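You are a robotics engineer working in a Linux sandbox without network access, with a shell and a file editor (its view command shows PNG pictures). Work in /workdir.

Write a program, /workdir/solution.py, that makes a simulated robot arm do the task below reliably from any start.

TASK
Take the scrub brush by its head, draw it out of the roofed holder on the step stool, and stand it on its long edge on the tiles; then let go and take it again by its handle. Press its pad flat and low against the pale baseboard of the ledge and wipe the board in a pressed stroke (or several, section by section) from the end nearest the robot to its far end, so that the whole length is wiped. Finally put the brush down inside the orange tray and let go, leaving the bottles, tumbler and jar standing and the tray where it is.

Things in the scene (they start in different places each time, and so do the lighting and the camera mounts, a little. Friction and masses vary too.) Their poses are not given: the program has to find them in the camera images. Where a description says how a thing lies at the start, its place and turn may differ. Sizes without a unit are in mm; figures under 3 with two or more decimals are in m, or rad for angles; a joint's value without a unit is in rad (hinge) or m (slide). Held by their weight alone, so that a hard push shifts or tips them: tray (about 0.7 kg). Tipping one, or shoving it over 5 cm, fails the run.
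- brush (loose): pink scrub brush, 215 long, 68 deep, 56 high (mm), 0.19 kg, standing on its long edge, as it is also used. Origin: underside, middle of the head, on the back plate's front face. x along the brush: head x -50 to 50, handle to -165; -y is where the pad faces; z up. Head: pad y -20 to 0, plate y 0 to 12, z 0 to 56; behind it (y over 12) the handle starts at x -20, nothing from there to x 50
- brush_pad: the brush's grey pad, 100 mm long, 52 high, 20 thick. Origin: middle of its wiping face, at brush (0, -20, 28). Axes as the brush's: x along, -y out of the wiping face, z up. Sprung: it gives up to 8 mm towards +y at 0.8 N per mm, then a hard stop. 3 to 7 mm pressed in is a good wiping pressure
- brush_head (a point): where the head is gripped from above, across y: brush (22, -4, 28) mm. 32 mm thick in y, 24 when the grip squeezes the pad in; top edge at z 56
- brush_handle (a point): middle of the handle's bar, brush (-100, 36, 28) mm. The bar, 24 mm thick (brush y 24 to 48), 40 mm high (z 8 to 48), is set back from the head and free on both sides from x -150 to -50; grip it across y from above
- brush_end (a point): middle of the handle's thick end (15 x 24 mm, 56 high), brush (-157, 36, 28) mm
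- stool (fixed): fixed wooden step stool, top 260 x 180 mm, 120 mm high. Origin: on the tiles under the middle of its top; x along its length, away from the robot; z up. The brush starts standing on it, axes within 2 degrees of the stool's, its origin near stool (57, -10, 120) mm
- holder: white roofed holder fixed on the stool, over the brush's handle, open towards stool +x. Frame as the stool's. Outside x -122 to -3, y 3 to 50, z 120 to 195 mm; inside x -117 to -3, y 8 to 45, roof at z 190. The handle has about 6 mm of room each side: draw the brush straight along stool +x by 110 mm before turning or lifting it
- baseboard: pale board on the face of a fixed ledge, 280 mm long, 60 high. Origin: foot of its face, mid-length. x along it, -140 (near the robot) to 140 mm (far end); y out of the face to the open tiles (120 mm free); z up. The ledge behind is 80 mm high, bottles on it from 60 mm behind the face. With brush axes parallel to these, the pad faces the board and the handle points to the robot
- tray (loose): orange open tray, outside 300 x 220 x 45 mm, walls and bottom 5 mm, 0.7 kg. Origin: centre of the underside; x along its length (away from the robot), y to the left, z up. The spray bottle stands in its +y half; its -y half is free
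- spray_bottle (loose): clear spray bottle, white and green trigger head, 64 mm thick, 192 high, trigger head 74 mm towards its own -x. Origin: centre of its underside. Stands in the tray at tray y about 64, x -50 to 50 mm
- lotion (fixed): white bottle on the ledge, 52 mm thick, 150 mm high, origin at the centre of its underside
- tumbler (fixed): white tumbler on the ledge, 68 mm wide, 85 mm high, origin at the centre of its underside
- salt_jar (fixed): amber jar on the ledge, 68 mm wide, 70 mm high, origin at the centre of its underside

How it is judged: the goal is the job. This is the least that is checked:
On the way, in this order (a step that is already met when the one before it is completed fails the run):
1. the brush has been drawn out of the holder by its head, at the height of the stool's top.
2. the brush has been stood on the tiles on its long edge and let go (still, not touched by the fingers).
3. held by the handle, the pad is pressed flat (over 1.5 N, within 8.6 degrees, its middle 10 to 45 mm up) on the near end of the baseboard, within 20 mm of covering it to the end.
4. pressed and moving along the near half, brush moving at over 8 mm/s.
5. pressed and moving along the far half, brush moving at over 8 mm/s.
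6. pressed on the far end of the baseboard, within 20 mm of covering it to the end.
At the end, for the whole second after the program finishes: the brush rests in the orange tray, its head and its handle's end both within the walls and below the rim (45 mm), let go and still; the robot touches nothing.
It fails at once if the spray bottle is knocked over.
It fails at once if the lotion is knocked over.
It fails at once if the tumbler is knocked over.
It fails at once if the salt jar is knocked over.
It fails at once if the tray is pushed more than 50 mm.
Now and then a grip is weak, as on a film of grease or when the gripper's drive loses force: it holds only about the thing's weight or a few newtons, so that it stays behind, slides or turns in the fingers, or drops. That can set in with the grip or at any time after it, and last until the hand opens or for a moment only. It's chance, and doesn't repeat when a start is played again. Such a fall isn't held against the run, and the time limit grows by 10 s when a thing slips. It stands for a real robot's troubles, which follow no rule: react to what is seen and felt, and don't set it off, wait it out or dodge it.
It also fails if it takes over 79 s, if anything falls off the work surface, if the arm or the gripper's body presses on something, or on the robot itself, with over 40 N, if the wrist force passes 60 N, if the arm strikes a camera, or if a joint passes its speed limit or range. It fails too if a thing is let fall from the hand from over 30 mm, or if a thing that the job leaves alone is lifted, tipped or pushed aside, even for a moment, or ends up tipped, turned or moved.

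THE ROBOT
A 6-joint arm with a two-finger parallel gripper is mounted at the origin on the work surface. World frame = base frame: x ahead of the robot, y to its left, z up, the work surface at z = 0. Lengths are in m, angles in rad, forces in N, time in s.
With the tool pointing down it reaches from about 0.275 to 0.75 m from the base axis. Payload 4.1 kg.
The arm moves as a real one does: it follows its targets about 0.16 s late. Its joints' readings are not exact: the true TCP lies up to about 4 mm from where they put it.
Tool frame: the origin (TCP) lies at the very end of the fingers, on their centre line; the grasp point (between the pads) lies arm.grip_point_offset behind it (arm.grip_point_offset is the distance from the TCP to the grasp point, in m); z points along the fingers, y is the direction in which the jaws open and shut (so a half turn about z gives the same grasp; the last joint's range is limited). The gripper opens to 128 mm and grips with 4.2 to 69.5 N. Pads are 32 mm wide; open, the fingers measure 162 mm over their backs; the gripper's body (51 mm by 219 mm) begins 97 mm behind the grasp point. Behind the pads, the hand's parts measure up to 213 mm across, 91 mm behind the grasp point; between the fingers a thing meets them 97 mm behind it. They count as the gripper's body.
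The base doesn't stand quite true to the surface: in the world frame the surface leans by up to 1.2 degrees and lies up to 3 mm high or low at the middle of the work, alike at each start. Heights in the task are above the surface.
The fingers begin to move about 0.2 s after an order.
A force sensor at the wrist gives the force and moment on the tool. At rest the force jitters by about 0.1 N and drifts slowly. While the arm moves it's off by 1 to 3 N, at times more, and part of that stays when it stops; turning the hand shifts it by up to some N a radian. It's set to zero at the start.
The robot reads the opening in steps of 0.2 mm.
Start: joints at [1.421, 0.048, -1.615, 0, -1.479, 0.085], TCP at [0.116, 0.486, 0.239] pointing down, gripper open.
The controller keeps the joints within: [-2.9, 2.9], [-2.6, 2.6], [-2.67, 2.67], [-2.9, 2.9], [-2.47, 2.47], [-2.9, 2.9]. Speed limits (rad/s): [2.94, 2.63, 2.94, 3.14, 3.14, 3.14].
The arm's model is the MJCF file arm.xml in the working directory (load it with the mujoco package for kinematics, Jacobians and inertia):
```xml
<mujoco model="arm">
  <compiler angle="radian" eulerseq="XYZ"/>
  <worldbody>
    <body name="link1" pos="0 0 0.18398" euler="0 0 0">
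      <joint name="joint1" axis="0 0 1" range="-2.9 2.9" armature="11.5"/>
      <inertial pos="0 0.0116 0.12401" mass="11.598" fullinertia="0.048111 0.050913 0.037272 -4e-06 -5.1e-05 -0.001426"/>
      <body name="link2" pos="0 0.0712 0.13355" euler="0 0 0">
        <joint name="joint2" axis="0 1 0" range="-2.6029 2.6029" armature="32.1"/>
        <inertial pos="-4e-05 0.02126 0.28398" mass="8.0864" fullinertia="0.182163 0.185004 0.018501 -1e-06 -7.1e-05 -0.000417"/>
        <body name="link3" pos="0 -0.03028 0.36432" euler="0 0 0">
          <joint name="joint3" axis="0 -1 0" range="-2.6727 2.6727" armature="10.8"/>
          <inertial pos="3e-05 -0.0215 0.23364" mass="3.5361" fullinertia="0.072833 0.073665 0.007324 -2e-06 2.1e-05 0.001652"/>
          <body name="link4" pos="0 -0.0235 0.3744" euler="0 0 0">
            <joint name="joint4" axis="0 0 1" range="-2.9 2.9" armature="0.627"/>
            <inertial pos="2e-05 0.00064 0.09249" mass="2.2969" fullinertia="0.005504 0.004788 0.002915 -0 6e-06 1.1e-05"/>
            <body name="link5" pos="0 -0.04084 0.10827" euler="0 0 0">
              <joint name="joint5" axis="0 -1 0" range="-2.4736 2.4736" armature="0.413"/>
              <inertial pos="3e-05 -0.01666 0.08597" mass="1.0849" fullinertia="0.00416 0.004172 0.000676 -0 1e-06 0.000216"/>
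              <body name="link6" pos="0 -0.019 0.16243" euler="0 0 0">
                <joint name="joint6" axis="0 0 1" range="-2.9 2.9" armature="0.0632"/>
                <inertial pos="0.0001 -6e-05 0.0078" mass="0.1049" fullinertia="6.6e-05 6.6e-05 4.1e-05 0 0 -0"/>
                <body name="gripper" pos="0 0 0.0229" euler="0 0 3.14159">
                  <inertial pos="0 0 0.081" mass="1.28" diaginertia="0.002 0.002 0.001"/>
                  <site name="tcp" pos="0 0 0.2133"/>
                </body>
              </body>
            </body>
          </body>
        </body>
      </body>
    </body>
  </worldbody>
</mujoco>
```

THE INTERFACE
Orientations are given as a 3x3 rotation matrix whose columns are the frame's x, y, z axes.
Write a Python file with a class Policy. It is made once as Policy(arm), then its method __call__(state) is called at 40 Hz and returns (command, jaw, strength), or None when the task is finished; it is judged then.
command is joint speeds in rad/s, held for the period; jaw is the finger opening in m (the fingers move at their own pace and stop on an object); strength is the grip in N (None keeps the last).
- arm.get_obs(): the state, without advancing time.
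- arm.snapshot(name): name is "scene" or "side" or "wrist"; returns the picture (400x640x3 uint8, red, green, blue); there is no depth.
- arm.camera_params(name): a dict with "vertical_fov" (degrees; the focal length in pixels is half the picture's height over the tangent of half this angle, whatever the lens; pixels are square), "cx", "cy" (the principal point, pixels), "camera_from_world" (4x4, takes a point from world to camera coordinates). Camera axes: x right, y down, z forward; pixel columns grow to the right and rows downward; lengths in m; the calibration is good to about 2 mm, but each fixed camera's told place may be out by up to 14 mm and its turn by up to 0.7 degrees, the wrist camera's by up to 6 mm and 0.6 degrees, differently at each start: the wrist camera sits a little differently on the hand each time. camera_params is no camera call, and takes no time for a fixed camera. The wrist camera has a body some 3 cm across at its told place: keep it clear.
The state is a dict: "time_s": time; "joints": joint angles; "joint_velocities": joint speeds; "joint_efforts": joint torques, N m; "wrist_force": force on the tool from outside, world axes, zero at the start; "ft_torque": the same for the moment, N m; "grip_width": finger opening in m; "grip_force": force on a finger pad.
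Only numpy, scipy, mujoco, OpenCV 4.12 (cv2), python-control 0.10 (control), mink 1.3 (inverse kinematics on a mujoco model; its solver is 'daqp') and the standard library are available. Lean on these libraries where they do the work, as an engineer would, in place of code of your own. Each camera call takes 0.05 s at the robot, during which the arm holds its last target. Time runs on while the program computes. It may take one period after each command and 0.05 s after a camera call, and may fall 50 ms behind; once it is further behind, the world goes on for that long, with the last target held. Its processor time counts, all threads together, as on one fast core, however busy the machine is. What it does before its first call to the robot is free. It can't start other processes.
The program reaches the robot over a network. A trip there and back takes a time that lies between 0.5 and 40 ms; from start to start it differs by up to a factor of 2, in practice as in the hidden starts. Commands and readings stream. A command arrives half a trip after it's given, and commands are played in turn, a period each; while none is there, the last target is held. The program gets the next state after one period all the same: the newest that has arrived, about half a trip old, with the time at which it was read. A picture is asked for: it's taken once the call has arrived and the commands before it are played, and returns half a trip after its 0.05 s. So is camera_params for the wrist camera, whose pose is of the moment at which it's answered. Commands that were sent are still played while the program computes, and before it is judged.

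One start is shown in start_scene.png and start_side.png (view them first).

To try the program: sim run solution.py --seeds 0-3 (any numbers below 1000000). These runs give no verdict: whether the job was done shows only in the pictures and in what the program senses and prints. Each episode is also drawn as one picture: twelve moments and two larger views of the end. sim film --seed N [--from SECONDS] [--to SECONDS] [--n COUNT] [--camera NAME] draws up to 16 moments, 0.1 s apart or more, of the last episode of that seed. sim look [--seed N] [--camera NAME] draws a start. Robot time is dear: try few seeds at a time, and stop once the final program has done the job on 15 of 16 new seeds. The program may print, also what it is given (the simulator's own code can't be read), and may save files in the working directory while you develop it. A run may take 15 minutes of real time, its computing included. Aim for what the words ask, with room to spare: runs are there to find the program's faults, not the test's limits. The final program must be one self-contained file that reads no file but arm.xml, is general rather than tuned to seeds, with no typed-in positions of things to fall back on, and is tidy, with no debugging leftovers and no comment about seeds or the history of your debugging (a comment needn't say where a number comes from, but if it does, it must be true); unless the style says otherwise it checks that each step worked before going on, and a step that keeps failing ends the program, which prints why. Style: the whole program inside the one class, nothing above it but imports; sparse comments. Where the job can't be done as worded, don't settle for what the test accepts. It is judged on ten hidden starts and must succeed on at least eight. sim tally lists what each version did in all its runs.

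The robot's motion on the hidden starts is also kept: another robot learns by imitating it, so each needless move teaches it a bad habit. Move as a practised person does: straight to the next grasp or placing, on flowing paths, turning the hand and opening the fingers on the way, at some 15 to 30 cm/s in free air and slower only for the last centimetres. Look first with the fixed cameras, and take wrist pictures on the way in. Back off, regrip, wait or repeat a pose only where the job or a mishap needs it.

View /workdir/start_scene.png

View /workdir/start_side.png

```bash
cd /workdir; ls -la; cat arm.xml; sim --help; sim run --help; sim look --help; sim film --help; nproc; python -V
```

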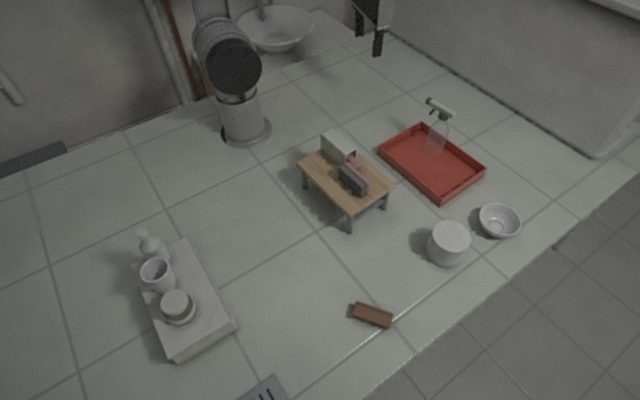

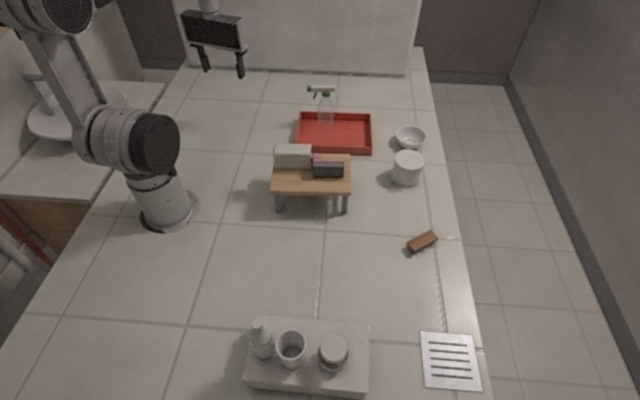

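```text
total 632
drwxr-xr-x  3 agent agent   4096 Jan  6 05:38 .
drwxr-xr-x 23 root  root    4096 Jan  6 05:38 ..
-rw-r--r--  1 agent agent   2093 Jan  1  1970 arm.xml
drwxr-xr-x  2 agent agent   4096 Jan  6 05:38 pics
-rw-r--r--  1 agent agent 317346 Jan  1  1970 start_scene.png
-rw-r--r--  1 agent agent 307391 Jan  1  1970 start_side.png
<mujoco model="arm">
  <compiler angle="radian" eulerseq="XYZ"/>
  <worldbody>
    <body name="link1" pos="0 0 0.18398" euler="0 0 0">
      <joint name="joint1" axis="0 0 1" range="-2.9 2.9" armature="11.5"/>
      <inertial pos="0 0.0116 0.12401" mass="11.598" fullinertia="0.048111 0.050913 0.037272 -4e-06 -5.1e-05 -0.001426"/>
      <body name="link2" pos="0 0.0712 0.13355" euler="0 0 0">
        <joint name="joint2" axis="0 1 0" range="-2.6029 2.6029" armature="32.1"/>
        <inertial pos="-4e-05 0.02126 0.28398" mass="8.0864" fullinertia="0.182163 0.185004 0.018501 -1e-06 -7.1e-05 -0.000417"/>
        <body name="link3" pos="0 -0.03028 0.36432" euler="0 0 0">
          <joint name="joint3" axis="0 -1 0" range="-2.6727 2.6727" armature="10.8"/>
          <inertial pos="3e-05 -0.0215 0.23364" mass="3.5361" fullinertia="0.072833 0.073665 0.007324 -2e-06 2.1e-05 0.001652"/>
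          <body name="link4" pos="0 -0.0235 0.3744" euler="0 0 0">
            <joint name="joint4" axis="0 0 1" range="-2.9 2.9" armature="0.627"/>
            <inertial pos="2e-05 0.00064 0.09249" mass="2.2969" fullinertia="0.005504 0.004788 0.002915 -0 6e-06 1.1e-05"/>
            <body name="link5" pos="0 -0.04084 0.10827" euler="0 0 0">
              <joint name="joint5" axis="0 -1 0" range="-2.4736 2.4736" armature="0.413"/>
              <inertial pos="3e-05 -0.01666 0.08597" mass="1.0849" fullinertia="0.00416 0.004172 0.000676 -0 1e-06 0.000216"/>
              <body name="link6" pos="0 -0.019 0.16243" euler="0 0 0">
                <joint name="joint6" axis="0 0 1" range="-2.9 2.9" armature="0.0632"/>
                <inertial pos="0.0001 -6e-05 0.0078" mass="0.1049" fullinertia="6.6e-05 6.6e-05 4.1e-05 0 0 -0"/>
                <body name="gripper" pos="0 0 0.0229" euler="0 0 3.14159">
                  <inertial pos="0 0 0.081" mass="1.28" diaginertia="0.002 0.002 0.001"/>
                  <site name="tcp" pos="0 0 0.2133"/>
                </body>
              </body>
            </body>
          </body>
        </body>
      </body>
    </body>
  </worldbody>
</mujoco>usage: sim [-h] {run,look,film,tally} ...

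positional arguments:
  {run,look,film,tally}

options:
  -h, --help            show this help message and exit
usage: sim run [-h] [--seeds SEEDS] [--film] program

positional arguments:
  program

options:
  -h, --help     show this help message and exit
  --seeds SEEDS
  --film
usage: sim look [-h] [--seed SEED] [--camera CAMERA]

options:
  -h, --help       show this help message and exit
  --seed SEED
  --camera CAMERA
usage: sim film [-h] [--seed SEED] [--from START] [--to STOP] [--n N]
                [--camera CAMERA]

options:
  -h, --help       show this help message and exit
  --seed SEED
  --from START
  --to STOP
  --n N
  --camera CAMERA
4
Python 3.13.15
```

```bash
cd /workdir; for s in 0 1 2 3 4 5; do sim look --seed $s --camera scene; sim look --seed $s --camera side; done; sim look --seed 0 --camera wrist; ls pics; sim tally
```

```text
picture: /workdir/pics/look_1.png
picture: /workdir/pics/look_2.png
picture: /workdir/pics/look_3.png
picture: /workdir/pics/look_4.png
picture: /workdir/pics/look_5.png
picture: /workdir/pics/look_6.png
picture: /workdir/pics/look_7.png
picture: /workdir/pics/look_8.png
picture: /workdir/pics/look_9.png
picture: /workdir/pics/look_10.png
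picture: /workdir/pics/look_11.png
picture: /workdir/pics/look_12.png
picture: /workdir/pics/look_13.png
look_1.png
look_10.png
look_11.png
look_12.png
look_13.png
look_2.png
look_3.png
look_4.png
look_5.png
look_6.png
look_7.png
look_8.png
look_9.png
no runs yet
```

```bash
cd /workdir; python -c "
import cv2,numpy as np
I=[cv2.imread(f'pics/look_{i}.png') for i in range(1,14)]
print([i.shape for i in I])
cv2.imwrite('m1.png',np.vstack([np.hstack(I[2*k:2*k+2]) for k in range(3)]))
cv2.imwrite('m2.png',np.vstack([np.hstack(I[2*k:2*k+2]) for k in range(3,6)]))
"
```

View /workdir/m1.png

View /workdir/m2.png

View /workdir/pics/look_13.png

```text
[(400, 640, 3), (400, 640, 3), (400, 640, 3), (400, 640, 3), (400, 640, 3), (400, 640, 3), (400, 640, 3), (400, 640, 3), (400, 640, 3), (400, 640, 3), (400, 640, 3), (400, 640, 3), (400, 640, 3)]
```

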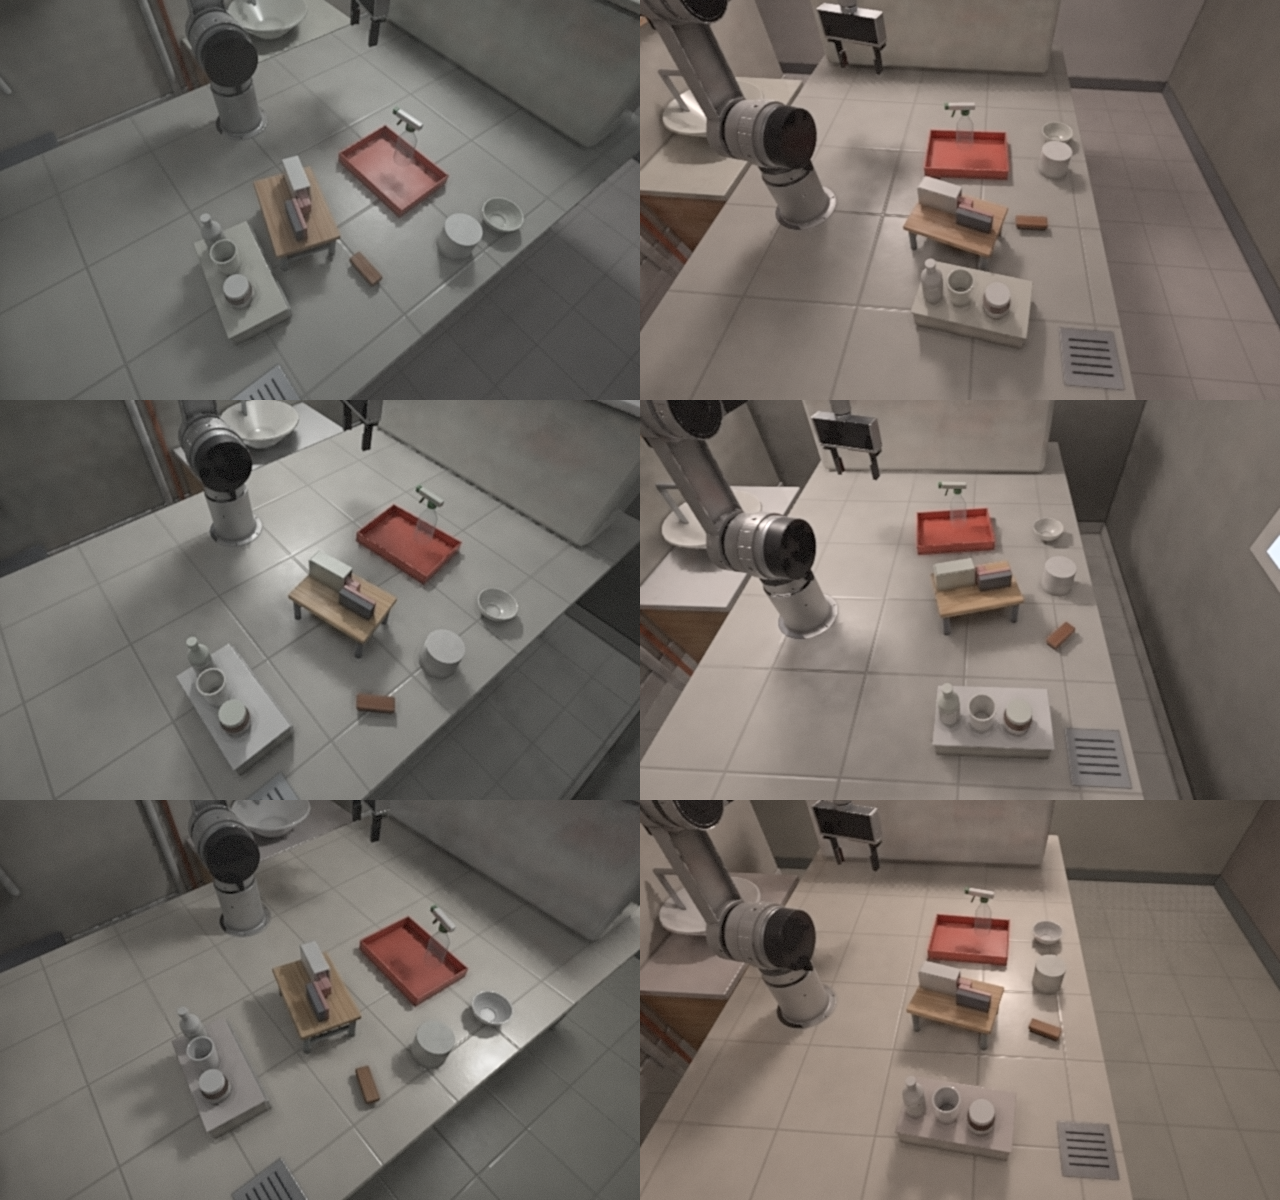

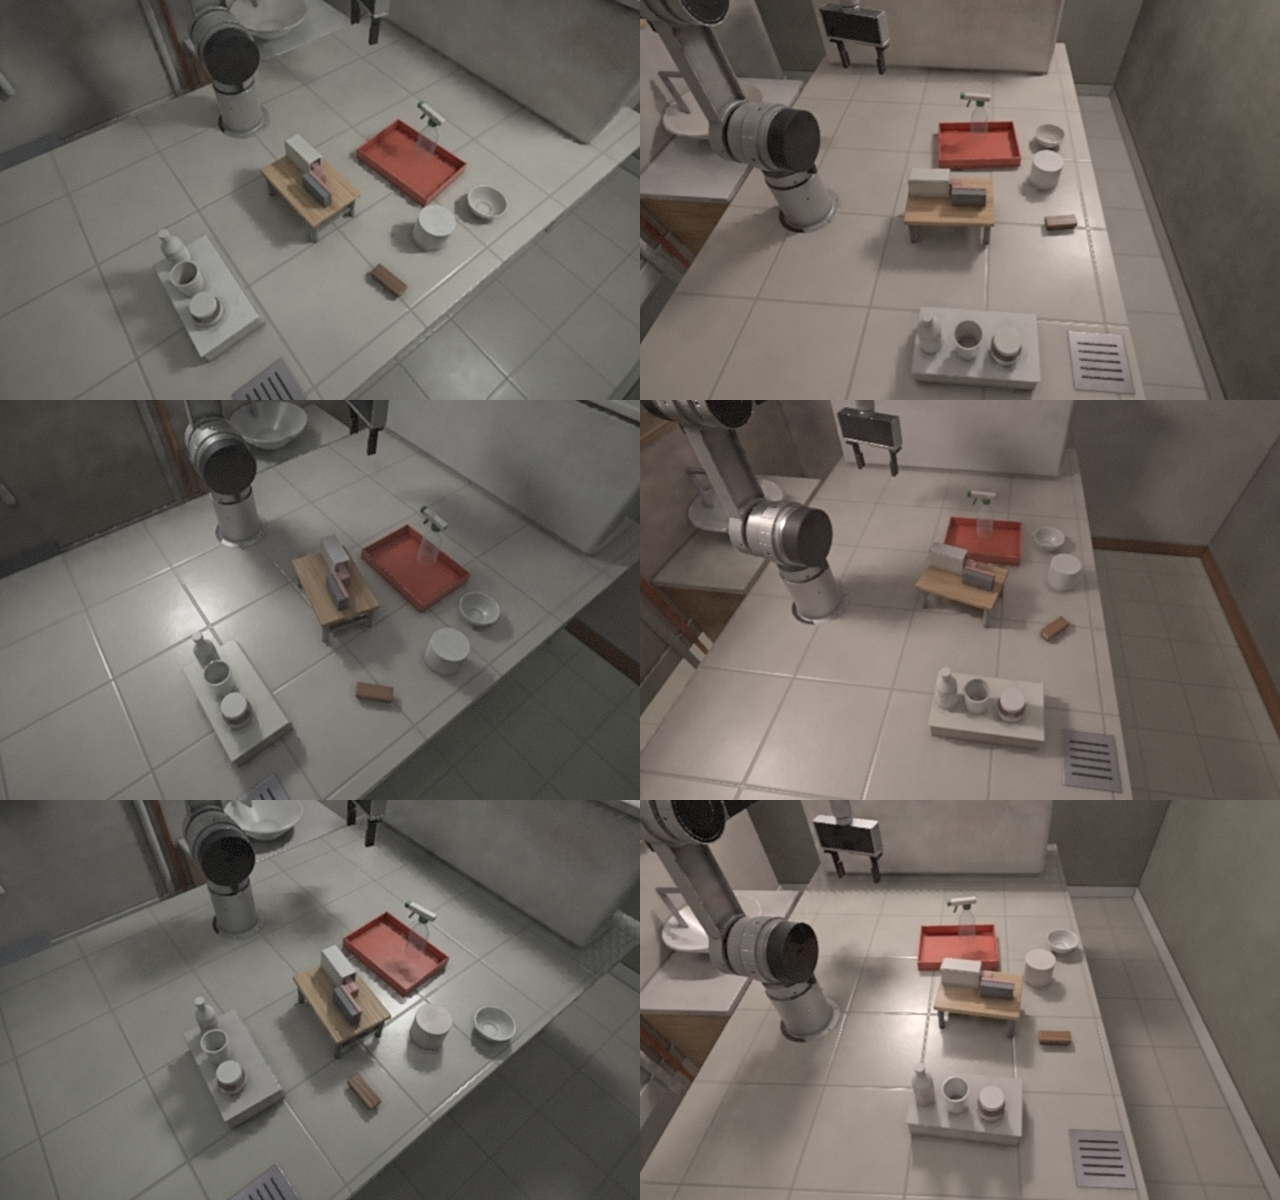

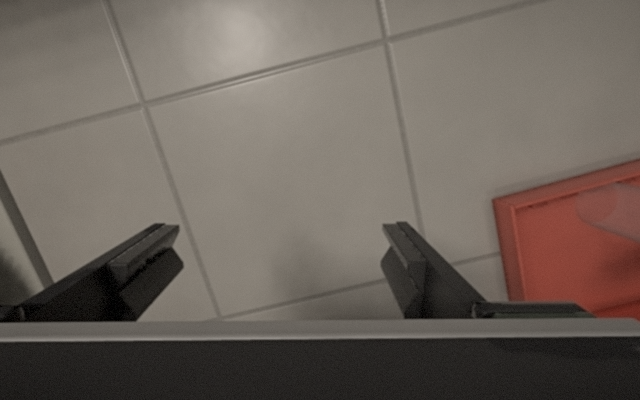

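```bash
cd /workdir; mkdir -p data; cat > probe.py <<'E'
import numpy as np, pickle, time, os
class Policy:
    def __init__(s, arm):
        s.arm=arm
    def __call__(s, st):
        a=s.arm
        d={'st':st}
        for n in ('scene','side','wrist'):
            d[n]=(a.snapshot(n),a.camera_params(n))
        k=len([f for f in os.listdir('data') if f.startswith('p')])
        pickle.dump(d,open(f'data/p{k}.pkl','wb'))
        if k==0:
            print(st, a.grip_point_offset, [x for x in dir(a) if x[0]!='_'])
            for n in ('scene','side','wrist'): print(d[n][1])
        print(k,a.get_obs()['time_s'])
        return None
E
time sim run probe.py --seeds 0-1; ls data
```

```text
seed 0: ran (1.56 s)
  peaks (forces smoothed over 0.04 s; joint_speed as a share of its limit): {'wrist_N': 0.04, 'joint_speed': 0.0}
  printed:
    {'time_s': 0.0, 'joints': array([ 1.42090557e+00,  4.85653017e-02, -1.61560424e+00,  8.72186292e-05,
           -1.47894943e+00,  8.48914984e-02]), 'joint_velocities': array([ 9.46970118e-04, -4.71479149e-04, -2.46649007e-03, -9.08479991e-04,
           -4.50234083e-04, -9.56899216e-05]), 'joint_efforts': array([-4.89330574e-01, -3.20439265e+01,  3.03613643e+01, -1.44687970e+00,
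            9.86363468e-02,  6.78070028e-03]), 'wrist_force': array([0., 0., 0.]), 'ft_torque': array([-4.90049063e-05, -6.89514688e-04,  4.17094606e-04]), 'grip_force': 0.0, 'grip_width': 0.128384} 0.0115 ['IKError', 'camera_params', 'get_obs', 'grip_point_offset', 'snapshot']
    {'vertical_fov': 55.975238379049756, 'cx': 321.8065145646483, 'cy': 193.8973032005925, 'camera_from_world': array([[ 0.59726133,  0.80189629, -0.01553165, -0.3076214 ],
           [ 0.6415791 , -0.48929698, -0.59073236, -0.25617219],
           [-0.48130568,  0.34285682, -0.80671807,  1.44982712],
           [ 0.        ,  0.        ,  0.        ,  1.        ]])}
    {'vertical_fov': 56.60121926109712, 'cx': 321.8162445747627, 'cy': 196.63031423622658, 'camera_from_world': array([[ 0.99671413,  0.07976387, -0.01409487, -0.51782449],
           [ 0.05056415, -0.74864968, -0.66103474,  0.0405435 ],
           [-0.06327881,  0.65814997, -0.75022291,  1.25445639],
           [ 0.        ,  0.        ,  0.        ,  1.        ]])}
    {'vertical_fov': 64.65659589646033, 'cx': 316.9467116456028, 'cy': 198.70290202584079, 'camera_from_world': array([[ 9.72690673e-01, -2.32105228e-01, -1.30900007e-04,
            -2.49072283e-02],
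           [-2.25298250e-01, -9.44299738e-01,  2.39872266e-01,
             4.54265184e-01],
           [-5.57992159e-02, -2.33292025e-01, -9.70804449e-01,
             5.56092200e-01],
           [ 0.00000000e+00,  0.00000000e+00,  0.00000000e+00,
             1.00000000e+00]])}
    0 0.25
seed 1: ran (1.6 s)
  peaks (forces smoothed over 0.04 s; joint_speed as a share of its limit): {'wrist_N': 0.04, 'joint_speed': 0.0}
  printed:
    1 0.2833
2 run
p0.pkl
p1.pkl

real	0m1.332s
user	0m0.016s
sys	0m0.008s
```

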